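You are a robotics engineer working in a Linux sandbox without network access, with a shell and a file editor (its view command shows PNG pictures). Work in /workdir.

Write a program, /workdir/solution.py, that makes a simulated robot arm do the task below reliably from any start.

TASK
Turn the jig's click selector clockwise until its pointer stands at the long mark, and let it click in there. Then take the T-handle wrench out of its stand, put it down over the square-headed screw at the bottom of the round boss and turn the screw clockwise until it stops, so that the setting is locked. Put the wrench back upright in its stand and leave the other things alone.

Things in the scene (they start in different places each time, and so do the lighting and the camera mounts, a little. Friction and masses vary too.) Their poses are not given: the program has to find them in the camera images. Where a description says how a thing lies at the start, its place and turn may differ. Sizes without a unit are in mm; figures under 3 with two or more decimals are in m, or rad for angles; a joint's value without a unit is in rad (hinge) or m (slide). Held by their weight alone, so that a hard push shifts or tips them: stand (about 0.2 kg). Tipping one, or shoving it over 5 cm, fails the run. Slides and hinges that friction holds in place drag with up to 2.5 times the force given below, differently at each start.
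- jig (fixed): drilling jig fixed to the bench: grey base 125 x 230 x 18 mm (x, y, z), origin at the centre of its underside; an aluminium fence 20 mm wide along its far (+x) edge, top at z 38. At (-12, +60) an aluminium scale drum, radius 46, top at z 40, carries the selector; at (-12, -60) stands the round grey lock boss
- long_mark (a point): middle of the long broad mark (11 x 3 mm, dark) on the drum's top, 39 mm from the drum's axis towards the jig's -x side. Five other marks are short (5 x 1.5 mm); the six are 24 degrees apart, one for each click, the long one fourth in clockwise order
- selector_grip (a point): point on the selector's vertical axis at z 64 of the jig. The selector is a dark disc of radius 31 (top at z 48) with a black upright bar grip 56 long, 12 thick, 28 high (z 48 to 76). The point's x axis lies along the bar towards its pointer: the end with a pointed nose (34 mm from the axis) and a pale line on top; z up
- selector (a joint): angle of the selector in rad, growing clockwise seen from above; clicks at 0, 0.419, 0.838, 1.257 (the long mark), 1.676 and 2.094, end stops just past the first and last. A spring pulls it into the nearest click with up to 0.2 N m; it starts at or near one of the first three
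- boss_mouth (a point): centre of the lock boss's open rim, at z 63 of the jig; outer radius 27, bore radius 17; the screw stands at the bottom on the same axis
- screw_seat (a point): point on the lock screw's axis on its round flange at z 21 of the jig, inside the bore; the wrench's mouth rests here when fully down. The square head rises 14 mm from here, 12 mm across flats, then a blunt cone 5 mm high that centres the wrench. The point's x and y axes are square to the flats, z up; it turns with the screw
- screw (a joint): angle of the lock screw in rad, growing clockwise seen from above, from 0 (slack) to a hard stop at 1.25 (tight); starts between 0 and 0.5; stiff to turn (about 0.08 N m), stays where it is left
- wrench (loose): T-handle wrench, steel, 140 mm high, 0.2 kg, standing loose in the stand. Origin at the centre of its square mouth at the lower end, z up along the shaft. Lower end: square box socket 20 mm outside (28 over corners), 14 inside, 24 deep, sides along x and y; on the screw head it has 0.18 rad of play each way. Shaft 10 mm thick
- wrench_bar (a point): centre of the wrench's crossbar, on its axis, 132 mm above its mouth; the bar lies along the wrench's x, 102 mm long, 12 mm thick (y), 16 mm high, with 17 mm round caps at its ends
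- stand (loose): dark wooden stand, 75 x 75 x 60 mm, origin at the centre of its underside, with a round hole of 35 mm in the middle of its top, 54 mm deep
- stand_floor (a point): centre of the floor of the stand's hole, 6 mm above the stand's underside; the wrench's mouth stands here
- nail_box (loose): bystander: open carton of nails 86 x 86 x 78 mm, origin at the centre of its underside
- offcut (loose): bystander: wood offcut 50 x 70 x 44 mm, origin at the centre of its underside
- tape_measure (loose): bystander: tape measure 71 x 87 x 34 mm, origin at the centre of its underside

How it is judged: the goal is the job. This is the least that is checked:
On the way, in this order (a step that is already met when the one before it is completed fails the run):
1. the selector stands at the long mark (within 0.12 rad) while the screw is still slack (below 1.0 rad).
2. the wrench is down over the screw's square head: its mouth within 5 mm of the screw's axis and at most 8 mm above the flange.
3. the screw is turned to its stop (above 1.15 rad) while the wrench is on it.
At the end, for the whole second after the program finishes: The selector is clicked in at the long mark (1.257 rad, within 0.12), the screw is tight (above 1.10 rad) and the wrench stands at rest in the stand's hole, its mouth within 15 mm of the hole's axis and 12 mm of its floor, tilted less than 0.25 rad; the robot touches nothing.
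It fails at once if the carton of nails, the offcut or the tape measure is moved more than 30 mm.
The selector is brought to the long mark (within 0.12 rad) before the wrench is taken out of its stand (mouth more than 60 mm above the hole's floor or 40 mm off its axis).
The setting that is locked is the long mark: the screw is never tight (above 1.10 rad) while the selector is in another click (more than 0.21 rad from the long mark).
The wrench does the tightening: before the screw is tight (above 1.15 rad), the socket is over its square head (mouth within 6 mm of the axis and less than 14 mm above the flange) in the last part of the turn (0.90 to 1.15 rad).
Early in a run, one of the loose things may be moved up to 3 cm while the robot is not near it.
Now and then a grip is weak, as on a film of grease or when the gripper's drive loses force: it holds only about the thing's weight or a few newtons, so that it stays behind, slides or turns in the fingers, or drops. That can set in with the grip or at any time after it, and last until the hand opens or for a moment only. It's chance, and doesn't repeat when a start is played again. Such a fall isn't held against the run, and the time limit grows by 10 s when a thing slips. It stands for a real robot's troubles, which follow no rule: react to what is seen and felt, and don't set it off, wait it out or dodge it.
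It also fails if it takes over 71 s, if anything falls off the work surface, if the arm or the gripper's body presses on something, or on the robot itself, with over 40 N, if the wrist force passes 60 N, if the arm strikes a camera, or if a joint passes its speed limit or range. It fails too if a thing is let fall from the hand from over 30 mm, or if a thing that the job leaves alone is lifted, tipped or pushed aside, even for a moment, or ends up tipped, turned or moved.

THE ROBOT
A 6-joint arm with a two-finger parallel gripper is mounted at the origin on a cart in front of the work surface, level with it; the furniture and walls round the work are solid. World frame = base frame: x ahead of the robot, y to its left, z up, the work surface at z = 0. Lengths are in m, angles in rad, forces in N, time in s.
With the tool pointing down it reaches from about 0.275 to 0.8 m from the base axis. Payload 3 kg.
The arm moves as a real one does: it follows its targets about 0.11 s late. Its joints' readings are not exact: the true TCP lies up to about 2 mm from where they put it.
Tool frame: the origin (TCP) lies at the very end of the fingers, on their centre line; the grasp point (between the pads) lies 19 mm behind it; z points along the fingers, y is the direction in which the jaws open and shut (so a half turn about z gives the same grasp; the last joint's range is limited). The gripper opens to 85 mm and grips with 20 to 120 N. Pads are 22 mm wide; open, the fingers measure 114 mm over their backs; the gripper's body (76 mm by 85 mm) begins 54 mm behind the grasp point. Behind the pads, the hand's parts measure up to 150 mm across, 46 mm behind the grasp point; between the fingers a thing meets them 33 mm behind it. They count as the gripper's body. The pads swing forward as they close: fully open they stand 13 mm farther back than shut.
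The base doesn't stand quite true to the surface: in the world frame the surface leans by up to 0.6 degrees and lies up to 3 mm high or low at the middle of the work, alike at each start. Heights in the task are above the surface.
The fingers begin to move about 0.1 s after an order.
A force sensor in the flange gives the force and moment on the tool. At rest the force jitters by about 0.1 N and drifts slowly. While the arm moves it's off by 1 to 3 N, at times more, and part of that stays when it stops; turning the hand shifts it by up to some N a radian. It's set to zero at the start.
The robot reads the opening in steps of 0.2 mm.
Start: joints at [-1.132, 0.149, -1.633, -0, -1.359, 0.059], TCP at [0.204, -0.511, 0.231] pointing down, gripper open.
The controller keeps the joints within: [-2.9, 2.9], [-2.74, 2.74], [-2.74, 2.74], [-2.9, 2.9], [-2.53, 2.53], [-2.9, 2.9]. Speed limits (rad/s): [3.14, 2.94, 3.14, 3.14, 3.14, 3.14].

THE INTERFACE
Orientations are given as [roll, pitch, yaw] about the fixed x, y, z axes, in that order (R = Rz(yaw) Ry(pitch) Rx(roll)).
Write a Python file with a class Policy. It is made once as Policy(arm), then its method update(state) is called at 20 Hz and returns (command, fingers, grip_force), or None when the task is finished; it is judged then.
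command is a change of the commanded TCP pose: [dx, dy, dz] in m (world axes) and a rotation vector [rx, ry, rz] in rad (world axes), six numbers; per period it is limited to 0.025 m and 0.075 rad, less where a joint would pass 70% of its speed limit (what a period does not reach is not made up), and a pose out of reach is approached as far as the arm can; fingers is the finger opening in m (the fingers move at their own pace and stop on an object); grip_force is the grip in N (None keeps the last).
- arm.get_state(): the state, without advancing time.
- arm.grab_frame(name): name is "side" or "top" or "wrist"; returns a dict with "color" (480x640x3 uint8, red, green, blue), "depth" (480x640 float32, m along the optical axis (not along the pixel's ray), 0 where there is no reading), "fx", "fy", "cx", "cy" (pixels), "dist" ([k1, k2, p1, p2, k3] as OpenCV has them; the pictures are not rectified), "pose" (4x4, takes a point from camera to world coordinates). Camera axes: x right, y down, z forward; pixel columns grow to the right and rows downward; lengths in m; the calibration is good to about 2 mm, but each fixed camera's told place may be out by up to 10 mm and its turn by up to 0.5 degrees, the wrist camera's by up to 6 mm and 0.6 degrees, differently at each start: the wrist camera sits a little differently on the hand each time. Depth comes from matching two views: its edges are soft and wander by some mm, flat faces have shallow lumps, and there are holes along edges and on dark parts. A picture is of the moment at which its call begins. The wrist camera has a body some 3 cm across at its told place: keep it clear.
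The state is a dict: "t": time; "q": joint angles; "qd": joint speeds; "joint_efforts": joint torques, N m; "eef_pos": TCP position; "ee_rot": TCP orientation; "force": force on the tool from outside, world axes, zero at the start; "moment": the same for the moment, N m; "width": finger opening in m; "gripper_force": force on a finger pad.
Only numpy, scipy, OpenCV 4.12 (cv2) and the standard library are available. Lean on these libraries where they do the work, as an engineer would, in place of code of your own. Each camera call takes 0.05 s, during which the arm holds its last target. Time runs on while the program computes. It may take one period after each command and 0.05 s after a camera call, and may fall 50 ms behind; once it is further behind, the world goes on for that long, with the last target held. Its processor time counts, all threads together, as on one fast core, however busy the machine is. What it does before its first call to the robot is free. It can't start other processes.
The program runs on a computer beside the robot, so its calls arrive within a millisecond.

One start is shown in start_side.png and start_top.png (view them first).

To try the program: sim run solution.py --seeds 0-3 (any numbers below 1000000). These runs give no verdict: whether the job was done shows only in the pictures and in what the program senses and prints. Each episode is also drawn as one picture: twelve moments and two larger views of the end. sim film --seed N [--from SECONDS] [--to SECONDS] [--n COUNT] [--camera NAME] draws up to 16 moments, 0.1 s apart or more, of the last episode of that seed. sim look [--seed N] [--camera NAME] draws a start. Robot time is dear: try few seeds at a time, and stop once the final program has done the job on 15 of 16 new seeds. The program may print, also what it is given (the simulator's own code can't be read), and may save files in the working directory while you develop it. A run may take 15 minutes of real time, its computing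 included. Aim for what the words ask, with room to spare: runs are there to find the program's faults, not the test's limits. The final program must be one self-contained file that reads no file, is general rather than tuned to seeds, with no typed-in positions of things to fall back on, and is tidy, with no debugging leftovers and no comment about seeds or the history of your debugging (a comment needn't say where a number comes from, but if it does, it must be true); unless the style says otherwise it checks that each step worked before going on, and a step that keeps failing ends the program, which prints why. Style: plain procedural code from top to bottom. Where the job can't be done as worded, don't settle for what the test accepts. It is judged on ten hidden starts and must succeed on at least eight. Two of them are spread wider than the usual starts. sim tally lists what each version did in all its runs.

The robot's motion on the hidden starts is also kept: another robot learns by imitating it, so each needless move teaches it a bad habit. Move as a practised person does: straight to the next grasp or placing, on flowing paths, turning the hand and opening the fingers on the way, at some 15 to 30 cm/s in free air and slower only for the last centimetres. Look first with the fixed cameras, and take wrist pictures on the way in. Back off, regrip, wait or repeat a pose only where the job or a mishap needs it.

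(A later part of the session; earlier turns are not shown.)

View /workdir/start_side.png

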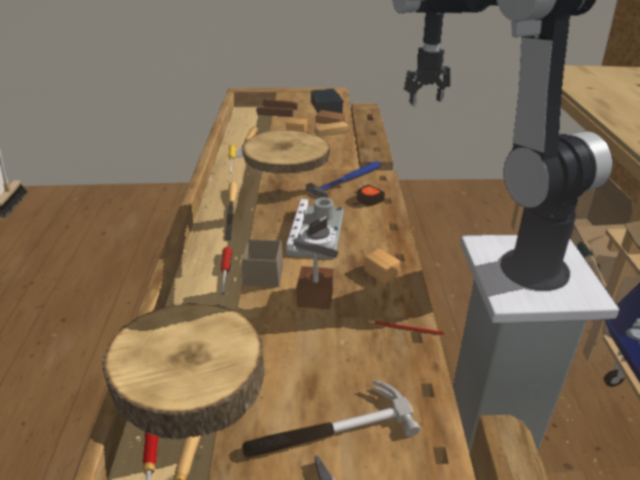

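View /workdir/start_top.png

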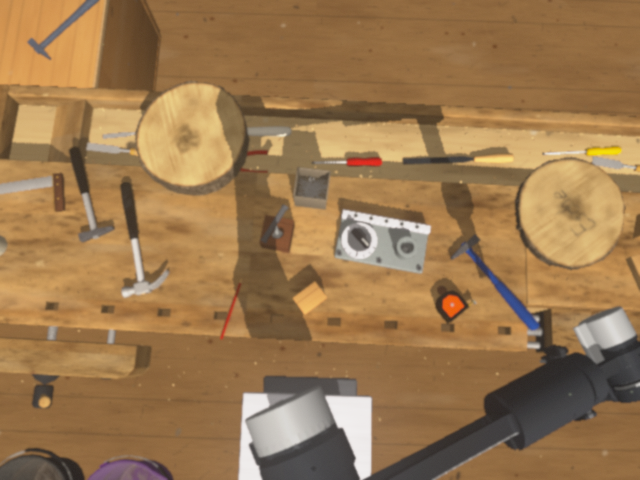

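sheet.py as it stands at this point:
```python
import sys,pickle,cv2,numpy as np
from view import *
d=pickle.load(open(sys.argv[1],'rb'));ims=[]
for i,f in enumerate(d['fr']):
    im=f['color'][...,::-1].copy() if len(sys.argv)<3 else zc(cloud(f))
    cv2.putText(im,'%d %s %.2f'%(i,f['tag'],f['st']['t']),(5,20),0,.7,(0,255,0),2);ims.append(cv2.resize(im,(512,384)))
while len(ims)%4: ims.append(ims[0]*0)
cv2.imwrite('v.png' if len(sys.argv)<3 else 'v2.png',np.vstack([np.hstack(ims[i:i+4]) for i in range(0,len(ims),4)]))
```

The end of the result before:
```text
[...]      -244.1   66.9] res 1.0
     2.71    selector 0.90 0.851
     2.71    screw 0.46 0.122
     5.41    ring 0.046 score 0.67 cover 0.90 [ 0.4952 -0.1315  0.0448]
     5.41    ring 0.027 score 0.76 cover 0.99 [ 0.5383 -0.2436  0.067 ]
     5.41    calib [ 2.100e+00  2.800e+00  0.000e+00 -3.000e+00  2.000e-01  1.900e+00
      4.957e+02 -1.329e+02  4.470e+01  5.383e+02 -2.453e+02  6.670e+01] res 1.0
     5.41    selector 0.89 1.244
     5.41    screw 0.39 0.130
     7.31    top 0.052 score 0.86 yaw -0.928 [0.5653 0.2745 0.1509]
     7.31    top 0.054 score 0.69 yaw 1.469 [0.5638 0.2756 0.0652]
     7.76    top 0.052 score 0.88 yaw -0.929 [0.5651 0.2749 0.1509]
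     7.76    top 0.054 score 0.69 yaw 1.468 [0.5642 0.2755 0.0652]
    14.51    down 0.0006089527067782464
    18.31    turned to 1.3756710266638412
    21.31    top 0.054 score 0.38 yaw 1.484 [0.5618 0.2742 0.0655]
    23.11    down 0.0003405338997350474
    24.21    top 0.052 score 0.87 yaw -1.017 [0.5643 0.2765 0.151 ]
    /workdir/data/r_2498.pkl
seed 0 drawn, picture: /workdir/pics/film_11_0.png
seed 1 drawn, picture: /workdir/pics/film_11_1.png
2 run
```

```bash
cd /workdir; cat > lg.py <<'E'
import sys,pickle,numpy as np
np.set_printoptions(precision=2,suppress=True,linewidth=200,floatmode='fixed')
d=pickle.load(open('data/r_%s.pkl'%sys.argv[1],'rb'));a,b=map(float,sys.argv[2:4]);k=int(sys.argv[4]) if len(sys.argv)>4 else 1
for st,s,n in [l for l in d['log'] if a<=l[0]['t']<=b][::k]:
    print('%.2f'%st['t'],s[:3]*1e3,'%.3f'%s[3],'e',(st['eef_pos']-s[:3])*1e3,'%.3f'%((st['ee_rot'][2]-s[3]+np.pi)%(2*np.pi)-np.pi),'F',st['force'],'M',st['moment'],'w %.1f %.0f'%(st['width']*1e3,st['gripper_force']),'/'.join(n[1:-1]))
E
python3 lg.py 4135 4.6 7 2; echo; python3 lg.py 4135 10 11.2 2;echo;  python3 lg.py 4135 12.7 14.6;python3 lg.py 4135 14.7 16.4 4; python3 lg.py 4135 16.4 18 2; echo; python3 lg.py 2498 12.8 18.4 3; python3 sheet.py data/r_4135.pkl
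```

View /workdir/v.png

View /workdir/pics/film_11_0.png

```text
4.64 [549.50 227.59  69.49] 0.866 e [ 2.27  0.33 25.36] 0.006 F [-5.63 -6.99 -0.31] M [-0.24  0.22  0.09] w 45.0 0 set_selector/arrive
4.74 [549.71 227.62  61.83] 0.863 e [ 0.89 -0.10 16.52] 0.006 F [-6.20 -7.27 -0.80] M [-0.24  0.21  0.08] w 45.0 0 set_selector/arrive
4.84 [549.77 227.63  59.52] 0.863 e [-0.13 -0.48  6.66] 0.003 F [-6.34 -6.56 -0.35] M [-0.23  0.22  0.09] w 45.0 0 set_selector/arrive
4.94 [549.78 227.63  59.37] 0.863 e [-0.23 -0.46  1.41] 0.002 F [-6.43 -5.90 -0.73] M [-0.19  0.23  0.08] w 45.0 0 set_selector/close_fingers
5.04 [549.78 227.63  59.37] 0.863 e [ 0.10 -0.24  0.65] 0.001 F [-6.60 -6.83 -0.14] M [-0.22  0.22  0.09] w 39.1 0 set_selector/close_fingers
5.14 [549.78 227.63  59.37] 0.863 e [ 0.24 -0.14  0.65] 0.000 F [-6.66 -6.71 -0.48] M [-0.23  0.23  0.10] w 24.2 0 set_selector/close_fingers
5.24 [549.78 227.63  59.37] 0.862 e [0.12 0.07 0.86] 0.001 F [-17.86  -9.04  17.32] M [-0.56  2.50  0.05] w 10.2 81 set_selector
5.34 [549.78 227.63  59.37] 0.851 e [0.11 0.09 0.84] 0.013 F [-16.96 -10.89  23.06] M [-0.81  2.41  0.09] w 10.2 83 set_selector
5.44 [549.78 227.63  59.37] 0.806 e [0.11 0.08 0.83] 0.050 F [-17.30 -11.24  23.59] M [-0.81  2.43  0.28] w 10.2 83 set_selector
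5.54 [549.78 227.63  59.37] 0.724 e [0.11 0.08 0.84] 0.104 F [-16.97 -11.23  23.10] M [-0.88  2.44  0.77] w 10.2 84 set_selector
5.64 [549.78 227.63  59.37] 0.625 e [0.11 0.07 0.84] 0.142 F [-17.42 -10.83  23.12] M [-0.96  2.35  1.41] w 10.2 86 set_selector
5.74 [549.78 227.63  59.37] 0.525 e [0.12 0.07 0.85] 0.156 F [-16.99 -10.58  25.23] M [-1.04  2.38  1.90] w 10.2 94 set_selector
5.84 [549.78 227.63  59.37] 0.425 e [0.12 0.07 0.86] 0.160 F [-16.53 -10.71  25.28] M [-1.12  2.38  2.15] w 10.2 100 set_selector
5.94 [549.78 227.63  59.37] 0.325 e [0.12 0.07 0.86] 0.161 F [-16.85 -10.35  25.16] M [-1.20  2.38  2.17] w 10.2 101 set_selector
6.04 [549.78 227.63  59.37] 0.225 e [0.12 0.06 0.86] 0.161 F [-17.37 -10.01  25.89] M [-1.22  2.42  2.21] w 10.2 101 set_selector
6.14 [549.78 227.63  59.37] 0.125 e [0.12 0.06 0.87] 0.161 F [-17.25  -9.33  26.66] M [-1.26  2.41  2.34] w 10.2 104 set_selector
6.24 [549.78 227.63  59.37] 0.025 e [0.12 0.05 0.87] 0.162 F [-18.05  -8.90  26.06] M [-1.32  2.48  2.43] w 10.2 107 set_selector
6.34 [549.78 227.63  59.37] -0.075 e [0.12 0.05 0.87] 0.161 F [-16.67  -8.66  26.42] M [-1.34  2.47  2.32] w 10.2 106 set_selector
6.44 [549.78 227.63  59.37] -0.175 e [0.11 0.04 0.87] 0.161 F [-16.81  -8.12  25.74] M [-1.38  2.48  2.25] w 10.2 104 set_selector
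6.54 [549.78 227.63  59.37] -0.271 e [0.11 0.04 0.87] 0.158 F [-16.95  -8.45  26.63] M [-1.38  2.54  2.34] w 10.2 105 set_selector
6.64 [549.78 227.63  59.37] -0.345 e [0.11 0.04 0.87] 0.134 F [-16.19  -7.85  27.21] M [-1.40  2.59  2.37] w 10.2 107 set_selector
6.74 [549.78 227.63  59.37] -0.379 e [0.10 0.03 0.86] 0.085 F [-16.68  -7.71  26.55] M [-1.39  2.61  2.13] w 10.2 101 set_selector
6.84 [549.78 227.63  59.37] -0.386 e [0.09 0.02 0.84] 0.036 F [-15.62  -7.41  23.91] M [-1.37  2.58  1.52] w 10.2 89 set_selector/open_fingers
6.94 [549.78 227.63  59.37] -0.386 e [0.08 0.02 0.83] 0.011 F [-15.90  -6.97  24.79] M [-1.35  2.66  0.72] w 10.2 84 set_selector/open_fingers

10.04 [486.29 -39.54 125.13] 0.299 e [-0.33 -0.24  0.80] -0.002 F [-7.20 -3.15 -0.61] M [-0.11  0.24  0.07] w 45.0 0 take_wrench/close_fingers
10.14 [486.29 -39.54 125.13] 0.299 e [ 0.06 -0.26  0.55] -0.001 F [-6.44 -2.70 -0.01] M [-0.10  0.22  0.06] w 39.1 0 take_wrench/close_fingers
10.24 [486.29 -39.54 125.13] 0.299 e [ 0.18 -0.26  0.56] -0.001 F [-6.18 -3.15  0.17] M [-0.10  0.21  0.06] w 24.2 0 take_wrench/close_fingers
10.34 [486.29 -39.54 125.22] 0.299 e [ 0.34 -0.26  0.64] -0.001 F [-5.48 -3.43  8.35] M [0.17 0.29 0.04] w 10.4 81 take_wrench/glide
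10.44 [486.29 -39.54 127.51] 0.299 e [ 0.30 -0.25 -1.69] -0.001 F [-7.06 -1.47 12.90] M [0.32 0.38 0.06] w 10.4 81 take_wrench/glide
10.54 [486.29 -39.54 136.49] 0.299 e [  0.30  -0.25 -10.67] -0.001 F [-6.95 -1.50 12.76] M [0.33 0.39 0.05] w 10.4 81 take_wrench/glide
10.64 [486.29 -39.54 152.91] 0.299 e [ -1.34  -0.25 -26.66] -0.001 F [-6.17 -5.05 -4.16] M [-0.18  0.34  0.07] w 10.4 79 take_wrench/glide
10.74 [486.29 -39.54 172.63] 0.299 e [ -4.87  -0.18 -36.84] -0.001 F [-6.62 -3.75 -4.61] M [-0.12  0.27  0.07] w 10.4 79 take_wrench/glide
10.84 [486.29 -39.54 196.97] 0.299 e [ -3.27  -0.20 -41.52] -0.001 F [-6.39 -3.58 -3.68] M [-0.09  0.20  0.06] w 10.4 79 take_wrench/snapshot
10.99 [486.49 -37.76 214.29] 0.305 e [ -2.13  -2.01 -28.06] -0.007 F [-6.19 -3.26 -3.19] M [-0.11  0.19  0.05] w 10.4 79 tighten/glide
11.09 [487.57 -28.37 219.41] 0.337 e [ -2.86 -11.40 -18.06] -0.036 F [-6.49 -4.19 -3.03] M [-0.13  0.23  0.07] w 10.4 79 tighten/glide
11.19 [489.83  -8.48 219.95] 0.403 e [ -4.23 -28.54  -7.26] -0.089 F [-7.44 -4.73 -2.92] M [-0.27  0.25  0.07] w 10.4 79 tighten/glide

12.79 [504.12 116.91 161.02] 0.824 e [ 0.07 -0.23  1.88] 0.000 F [-5.90 -5.50 -2.83] M [-0.18  0.20  0.09] w 10.4 79 tighten
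12.84 [504.12 116.91 160.42] 0.824 e [ 0.24 -0.16  2.41] 0.000 F [-5.93 -5.96 -2.43] M [-0.21  0.20  0.08] w 10.4 79 tighten
12.89 [504.12 116.91 159.82] 0.824 e [ 0.38 -0.12  2.81] 0.000 F [-6.13 -6.29 -2.54] M [-0.20  0.21  0.08] w 10.4 79 tighten
12.94 [504.12 116.91 159.22] 0.824 e [ 0.44 -0.10  3.08] 0.000 F [-6.19 -6.60 -2.38] M [-0.22  0.22  0.09] w 10.4 79 tighten
12.99 [504.12 116.91 158.62] 0.824 e [ 0.40 -0.11  3.02] 0.000 F [-6.04 -6.78 -2.33] M [-0.21  0.20  0.08] w 10.4 79 tighten
13.04 [504.12 116.91 158.02] 0.824 e [ 0.28 -0.14  2.77] 0.000 F [-5.82 -6.53 -2.46] M [-0.21  0.21  0.08] w 10.4 79 tighten
13.09 [504.12 116.91 157.42] 0.824 e [ 0.17 -0.17  2.53] 0.000 F [-6.03 -5.90 -2.63] M [-0.20  0.20  0.08] w 10.4 79 tighten
13.14 [504.12 116.91 156.82] 0.824 e [ 0.10 -0.19  2.38] 0.000 F [-6.08 -6.59 -2.60] M [-0.22  0.22  0.08] w 10.4 79 tighten
13.19 [504.12 116.91 156.22] 0.824 e [ 0.08 -0.20  2.31] 0.000 F [-6.19 -6.05 -2.49] M [-0.21  0.23  0.08] w 10.4 79 tighten
13.24 [504.12 116.91 155.62] 0.824 e [ 0.08 -0.20  2.30] 0.000 F [-6.65 -6.63 -2.97] M [-0.23  0.23  0.09] w 10.4 79 tighten
13.29 [504.12 116.91 155.02] 0.824 e [ 0.09 -0.20  2.32] 0.000 F [-6.69 -6.97 -2.98] M [-0.23  0.22  0.08] w 10.4 79 tighten
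13.34 [504.12 116.91 154.42] 0.824 e [ 0.14 -0.18  2.35] 0.000 F [-7.16 -6.24 -2.17] M [-0.13  0.19  0.10] w 10.4 79 tighten
13.39 [504.12 116.91 153.82] 0.824 e [ 0.25 -0.14  2.43] 0.000 F [-6.36 -6.03 -1.73] M [-0.06  0.11  0.10] w 10.4 79 tighten
13.44 [504.12 116.91 153.22] 0.824 e [ 0.37 -0.10  2.51] 0.000 F [-7.09 -4.85 -1.64] M [0.05 0.07 0.10] w 10.4 79 tighten
13.49 [504.12 116.91 152.62] 0.824 e [ 0.47 -0.07  2.60] 0.000 F [-6.86 -4.82 -1.13] M [ 0.12 -0.02  0.08] w 10.4 79 tighten
13.54 [504.12 116.91 152.02] 0.824 e [ 0.62 -0.03  2.82] 0.000 F [-6.79 -4.67  5.67] M [0.14 0.08 0.08] w 10.4 80 tighten
13.59 [504.12 116.91 151.42] 0.824 e [0.80 0.01 3.23] 0.000 F [-6.65 -5.39  7.84] M [0.08 0.18 0.09] w 10.4 81 tighten
13.64 [504.12 116.91 153.42] 0.824 e [0.96 0.05 1.06] 0.000 F [-7.11 -6.37 10.91] M [0.01 0.29 0.07] w 10.4 81 tighten/snapshot
13.69 [504.12 116.91 153.42] 0.824 e [0.94 0.06 0.53] 0.001 F [-5.32 -5.43 -4.19] M [ 0.02 -0.04  0.08] w 10.4 79 tighten
13.79 [504.12 116.91 153.42] 0.822 e [ 0.51 -0.04 -0.17] 0.003 F [-4.27 -4.52 -3.22] M [ 0.37 -0.32  0.08] w 10.4 79 tighten
13.84 [504.13 116.92 153.42] 0.817 e [ 0.51 -0.04 -0.17] 0.008 F [-4.09 -4.55 -3.15] M [ 0.34 -0.34  0.07] w 10.4 79 tighten
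13.89 [504.13 116.92 153.42] 0.808 e [ 0.51 -0.05 -0.17] 0.017 F [-4.04 -4.16 -3.17] M [ 0.35 -0.33  0.07] w 10.4 79 tighten
13.94 [504.13 116.92 153.42] 0.795 e [ 0.50 -0.04 -0.17] 0.028 F [-5.05 -4.16 -3.02] M [ 0.37 -0.31  0.09] w 10.4 79 tighten
13.99 [504.13 116.92 153.42] 0.778 e [ 0.50 -0.04 -0.17] 0.038 F [-4.97 -3.82 -2.18] M [ 0.41 -0.27  0.08] w 10.4 79 tighten
14.04 [504.14 116.93 153.42] 0.759 e [ 0.50 -0.05 -0.17] 0.047 F [-4.91 -3.51 -2.80] M [ 0.41 -0.24  0.08] w 10.4 79 tighten
14.09 [504.14 116.93 153.42] 0.739 e [ 0.49 -0.05 -0.17] 0.053 F [-5.42 -3.90 -2.65] M [ 0.44 -0.23  0.10] w 10.4 79 tighten
14.14 [504.14 116.94 153.42] 0.719 e [ 0.49 -0.06 -0.17] 0.058 F [-4.91 -3.28 -3.18] M [ 0.48 -0.24  0.09] w 10.4 79 tighten
14.19 [504.14 116.94 153.42] 0.699 e [ 0.49 -0.05 -0.17] 0.060 F [-4.88 -4.21 -2.53] M [ 0.48 -0.26  0.09] w 10.4 79 tighten
14.24 [504.14 116.94 153.42] 0.679 e [ 0.49 -0.05 -0.17] 0.061 F [-5.23 -3.64 -2.54] M [ 0.52 -0.25  0.10] w 10.4 79 tighten
14.29 [504.15 116.95 153.42] 0.659 e [ 0.49 -0.06 -0.17] 0.062 F [-4.83 -3.13 -3.03] M [ 0.51 -0.30  0.09] w 10.4 79 tighten
14.34 [504.15 116.96 153.42] 0.639 e [ 0.49 -0.07 -0.17] 0.062 F [-4.85 -3.67 -3.02] M [ 0.51 -0.35  0.10] w 10.4 79 tighten
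14.39 [504.16 116.96 153.42] 0.619 e [ 0.49 -0.07 -0.17] 0.062 F [-4.58 -3.73 -2.83] M [ 0.52 -0.37  0.10] w 10.4 79 tighten
14.44 [504.17 116.98 153.42] 0.599 e [ 0.48 -0.09 -0.16] 0.062 F [-4.04 -3.47 -3.45] M [ 0.46 -0.47  0.11] w 10.4 79 tighten
14.49 [504.20 117.00 153.42] 0.579 e [ 0.46 -0.12 -0.16] 0.062 F [-3.89 -3.24 -2.70] M [ 0.44 -0.52  0.08] w 10.4 79 tighten
14.54 [504.20 117.01 153.42] 0.559 e [ 0.46 -0.13 -0.16] 0.062 F [-4.63 -3.56 -3.27] M [ 0.42 -0.55  0.11] w 10.4 79 tighten
14.59 [504.22 117.03 153.42] 0.539 e [ 0.45 -0.15 -0.16] 0.062 F [-3.80 -3.37 -3.70] M [ 0.38 -0.62  0.10] w 10.4 79 tighten
14.74 [504.30 117.11 153.42] 0.479 e [ 0.38 -0.23 -0.15] 0.062 F [-3.51 -3.43 -3.20] M [ 0.35 -0.74  0.12] w 10.4 79 tighten
14.94 [504.43 117.22 153.42] 0.399 e [ 0.25 -0.36 -0.15] 0.062 F [-3.38 -3.21 -3.22] M [ 0.24 -0.78  0.15] w 10.4 79 tighten
15.14 [504.53 117.33 153.42] 0.319 e [ 0.16 -0.48 -0.16] 0.062 F [-4.31 -3.06 -3.12] M [ 0.12 -0.78  0.18] w 10.4 79 tighten
15.34 [504.71 117.48 153.42] 0.239 e [-0.02 -0.64 -0.15] 0.062 F [-3.36 -3.23 -3.80] M [ 0.01 -0.81  0.19] w 10.4 79 tighten
15.54 [504.83 117.58 153.42] 0.159 e [-0.15 -0.75 -0.16] 0.062 F [-3.13 -3.91 -3.20] M [-0.14 -0.80  0.17] w 10.4 79 tighten
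15.74 [505.09 117.76 153.42] 0.079 e [-0.41 -0.93 -0.16] 0.062 F [-2.28 -3.04 -2.61] M [-0.21 -0.79  0.16] w 10.4 79 tighten
15.94 [505.29 117.95 153.42] -0.001 e [-0.65 -1.16 -0.51] 0.061 F [-2.18 -2.15  4.00] M [-0.28 -0.85  0.12] w 10.4 80 tighten
16.14 [505.52 118.12 153.42] -0.081 e [-0.94 -1.36 -0.80] 0.061 F [-2.21 -3.09  4.85] M [-0.38 -0.88  0.10] w 10.4 80 tighten
16.34 [505.78 118.28 153.42] -0.161 e [-1.27 -1.55 -1.11] 0.061 F [-2.21 -3.55  6.80] M [-0.47 -0.89  0.07] w 10.4 80 tighten
16.44 [505.91 118.36 153.42] -0.201 e [-1.44 -1.64 -1.26] 0.061 F [-1.48 -2.99  5.91] M [-0.48 -0.97 -0.00] w 10.4 81 tighten
16.54 [506.09 118.48 153.42] -0.241 e [-1.66 -1.78 -1.43] 0.061 F [-1.11 -2.46  6.55] M [-0.50 -0.99  0.00] w 10.4 81 tighten
16.64 [506.24 118.60 153.42] -0.281 e [-1.85 -1.92 -1.63] 0.060 F [-1.91 -1.85  7.11] M [-0.48 -0.97  0.00] w 10.4 81 tighten
16.74 [506.40 118.72 153.42] -0.321 e [-2.06 -2.06 -1.86] 0.060 F [-1.35 -2.33  6.34] M [-0.54 -1.00 -0.01] w 10.4 81 tighten
16.84 [506.58 118.82 153.42] -0.361 e [-2.08 -2.12 -1.98] 0.060 F [-0.65 -2.97  4.57] M [-0.71 -0.90 -0.02] w 10.4 80 tighten
16.94 [506.58 118.82 153.42] -0.357 e [-1.97 -2.09 -2.11] 0.018 F [-1.52 -3.93  2.96] M [-0.81 -0.82 -0.03] w 10.4 80 tighten/glide
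17.04 [506.58 118.82 153.42] -0.325 e [-1.77 -1.56 -2.08] -0.028 F [-2.14 -4.49 -0.80] M [-1.08 -0.68 -0.05] w 10.4 79 tighten/carry_on
17.14 [506.58 118.82 153.42] -0.260 e [-1.62 -1.11 -1.99] -0.080 F [-1.93 -4.36 -6.46] M [-1.24 -0.66 -0.15] w 10.4 79 tighten/carry_on
17.24 [506.58 118.82 153.49] -0.202 e [-1.58 -0.98 -2.02] -0.090 F [-2.23 -5.80 -6.49] M [-1.33 -0.68 -0.15] w 10.4 79 tighten/glide
17.34 [506.52 118.77 155.20] -0.182 e [-1.50 -0.88 -3.73] -0.054 F [-2.04 -5.74 -7.48] M [-1.24 -0.74 -0.16] w 10.4 79 tighten/glide
17.44 [506.27 118.58 161.93] -0.181 e [ -1.39  -0.70 -10.33] -0.020 F [ -2.06  -5.88 -13.40] M [-1.12 -0.89 -0.12] w 10.4 78 tighten/glide
17.54 [505.81 118.22 174.23] -0.181 e [ -1.37  -0.48 -20.65] -0.006 F [-0.35 -4.05 -9.49] M [-0.89 -1.36 -0.01] w 10.4 79 tighten/glide
17.64 [505.25 117.79 189.00] -0.181 e [ -1.78  -0.26 -27.35] -0.002 F [-3.99 -2.31 -5.27] M [-0.33  0.00  0.04] w 10.4 79 tighten/glide
17.74 [504.61 116.49 203.28] -0.181 e [ -0.88   1.12 -25.98] -0.000 F [-6.49 -1.72 -3.39] M [-0.17  0.12  0.05] w 10.4 79 put_back/glide
17.84 [503.39 109.25 213.81] -0.181 e [  0.91   8.55 -19.02] 0.002 F [-4.88 -0.65 -3.01] M [-0.02  0.16  0.05] w 10.4 80 put_back/glide
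17.94 [501.11  91.69 218.50] -0.181 e [ 2.40 24.68 -9.68] 0.008 F [-4.91  0.51 -1.98] M [0.11 0.16 0.04] w 10.4 80 put_back/glide

12.81 [ 538.31 -245.29  154.95] 0.212 e [ 0.23 -0.14  2.54] -0.000 F [ 0.75  5.24 -1.92] M [0.03 0.01 0.08] w 10.4 80 tighten
12.96 [ 538.31 -245.29  153.15] 0.212 e [ 0.13 -0.10  2.26] -0.000 F [ 1.69  5.03 -1.61] M [ 0.03 -0.00  0.09] w 10.4 80 tighten
13.11 [ 538.31 -245.29  151.35] 0.212 e [ 0.15 -0.10  2.31] -0.000 F [ 1.24  4.96 -1.52] M [ 0.04 -0.01  0.07] w 10.4 80 tighten
13.26 [ 538.31 -245.29  149.55] 0.212 e [ 0.40 -0.20  2.61] -0.000 F [1.31 5.69 4.28] M [ 0.15 -0.08  0.08] w 10.4 81 tighten
13.41 [ 538.31 -245.29  147.75] 0.212 e [ 0.38 -0.17  2.43] -0.000 F [ 2.26  4.69 -1.54] M [ 0.11 -0.37  0.06] w 10.4 80 tighten
13.56 [ 538.33 -245.28  145.95] 0.212 e [ 0.22 -0.13  2.21] -0.000 F [ 3.15  5.43 -1.24] M [ 0.14 -0.45  0.10] w 10.4 80 tighten
13.71 [ 538.34 -245.28  144.15] 0.212 e [ 0.21 -0.13  2.31] -0.000 F [ 2.80  5.62 -1.74] M [ 0.12 -0.45  0.08] w 10.4 80 tighten
13.86 [ 538.37 -245.26  142.35] 0.212 e [ 0.16 -0.13  2.33] -0.000 F [ 2.85  6.02 -2.37] M [ 0.15 -0.45  0.09] w 10.4 80 tighten
14.01 [ 538.38 -245.26  140.55] 0.212 e [ 0.15 -0.13  2.32] -0.000 F [ 3.05  5.29 -1.72] M [ 0.13 -0.47  0.10] w 10.4 80 tighten
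14.16 [ 538.39 -245.26  138.75] 0.212 e [ 0.13 -0.14  2.32] -0.000 F [ 2.86  5.61 -1.02] M [ 0.14 -0.47  0.06] w 10.4 80 tighten
14.31 [ 538.40 -245.25  136.95] 0.212 e [ 0.12 -0.14  2.32] -0.000 F [ 2.61  5.34 -1.38] M [ 0.14 -0.47  0.08] w 10.4 80 tighten
14.46 [ 538.40 -245.25  135.15] 0.212 e [ 0.48 -0.57  3.26] 0.000 F [1.49 6.14 8.40] M [ 0.40 -0.24  0.08] w 10.4 81 tighten
14.66 [ 538.40 -245.25  137.15] 0.209 e [ 0.81 -0.81  1.17] 0.003 F [ 0.96  6.74 15.44] M [ 0.54 -0.00  0.07] w 10.4 82 tighten
14.81 [ 538.40 -245.25  137.15] 0.182 e [ 0.82 -0.81  1.17] 0.029 F [ 1.20  6.52 15.40] M [0.51 0.00 0.11] w 10.4 82 tighten
14.96 [ 538.40 -245.25  137.15] 0.127 e [ 0.82 -0.82  1.17] 0.056 F [ 1.26  5.42 15.70] M [ 0.32 -0.08  0.11] w 10.4 82 tighten
15.11 [ 538.40 -245.25  137.15] 0.067 e [ 0.84 -0.81  1.18] 0.064 F [ 1.97  4.12 16.48] M [ 0.41 -0.23  0.09] w 10.4 82 tighten
15.26 [ 538.40 -245.25  137.15] 0.007 e [ 0.85 -0.80  1.18] 0.065 F [ 3.35  6.53 14.53] M [ 0.58 -0.37  0.14] w 10.4 82 tighten
15.41 [ 538.42 -245.24  137.15] -0.053 e [ 0.85 -0.80  1.18] 0.065 F [ 3.91  6.58 15.66] M [ 0.69 -0.56  0.13] w 10.4 82 tighten
15.56 [ 538.45 -245.23  137.15] -0.113 e [ 0.84 -0.81  1.18] 0.065 F [ 3.77  5.33 15.08] M [ 0.58 -0.62  0.18] w 10.4 82 tighten
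15.71 [ 538.45 -245.23  137.15] -0.173 e [ 0.83 -0.82  1.18] 0.065 F [ 3.48  5.48 15.02] M [ 0.51 -0.65  0.20] w 10.4 82 tighten
15.86 [ 538.47 -245.22  137.15] -0.233 e [ 0.81 -0.84  1.18] 0.065 F [ 2.87  4.95 15.17] M [ 0.43 -0.63  0.17] w 10.4 82 tighten
16.01 [ 538.48 -245.22  137.15] -0.293 e [ 0.80 -0.85  1.19] 0.065 F [ 3.82  3.71 15.88] M [ 0.35 -0.64  0.20] w 10.4 82 tighten
16.16 [ 538.49 -245.23  137.15] -0.353 e [ 0.79 -0.85  1.19] 0.065 F [ 3.92  4.16 14.91] M [ 0.28 -0.62  0.18] w 10.4 82 tighten
16.31 [ 538.50 -245.23  137.15] -0.413 e [ 0.78 -0.85  1.18] 0.065 F [ 4.14  4.01 14.76] M [ 0.20 -0.61  0.18] w 10.4 82 tighten
16.46 [ 538.53 -245.25  137.15] -0.473 e [ 0.75 -0.84  1.18] 0.065 F [ 3.94  3.22 14.84] M [ 0.12 -0.61  0.20] w 10.4 82 tighten
16.61 [ 538.55 -245.26  137.15] -0.533 e [ 0.72 -0.83  1.19] 0.065 F [ 3.63  2.83 15.22] M [ 0.03 -0.58  0.16] w 10.4 82 tighten
16.76 [ 538.59 -245.30  137.15] -0.593 e [ 0.68 -0.80  1.19] 0.065 F [ 3.92  1.94 14.77] M [-0.03 -0.55  0.17] w 10.4 82 tighten
16.91 [ 538.64 -245.36  137.15] -0.653 e [ 0.63 -0.75  1.19] 0.065 F [ 3.69  1.21 14.23] M [-0.10 -0.52  0.17] w 10.4 82 tighten
17.06 [ 538.70 -245.45  137.15] -0.713 e [ 0.57 -0.66  1.19] 0.065 F [ 3.29  1.01 15.12] M [-0.17 -0.49  0.15] w 10.4 82 tighten
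17.21 [ 538.74 -245.50  137.15] -0.773 e [ 0.52 -0.62  1.19] 0.065 F [ 2.76  1.87 14.61] M [-0.24 -0.44  0.14] w 10.4 82 tighten
17.36 [ 538.82 -245.67  137.15] -0.833 e [ 0.43 -0.46  1.19] 0.066 F [ 3.65  0.20 14.06] M [-0.30 -0.42  0.16] w 10.4 82 tighten
17.51 [ 538.89 -245.80  137.15] -0.893 e [ 0.27 -0.56  1.20] 0.066 F [ 3.07  0.35 12.40] M [-0.14 -0.46  0.16] w 10.4 82 tighten
17.66 [ 538.92 -245.90  137.15] -0.953 e [ 0.24 -0.48  1.21] 0.066 F [ 1.87  0.44 12.68] M [-0.22 -0.39  0.13] w 10.4 82 tighten
17.81 [ 538.95 -246.00  137.15] -1.013 e [ 0.20 -0.38  1.20] 0.066 F [ 2.11  0.20 13.98] M [-0.30 -0.35  0.12] w 10.4 82 tighten
17.96 [ 538.99 -246.16  137.15] -1.073 e [ 0.16 -0.22  1.21] 0.067 F [ 1.51 -0.07 12.38] M [-0.33 -0.26  0.11] w 10.4 82 tighten
18.11 [ 539.04 -246.37  137.15] -1.133 e [ 0.10 -0.02  1.20] 0.067 F [ 2.38 -0.99 13.56] M [-0.40 -0.23  0.12] w 10.4 82 tighten
18.26 [ 539.07 -246.64  137.15] -1.193 e [0.07 0.25 1.20] 0.067 F [ 2.17 -1.21 13.33] M [-0.43 -0.16  0.14] w 10.4 82 tighten
```

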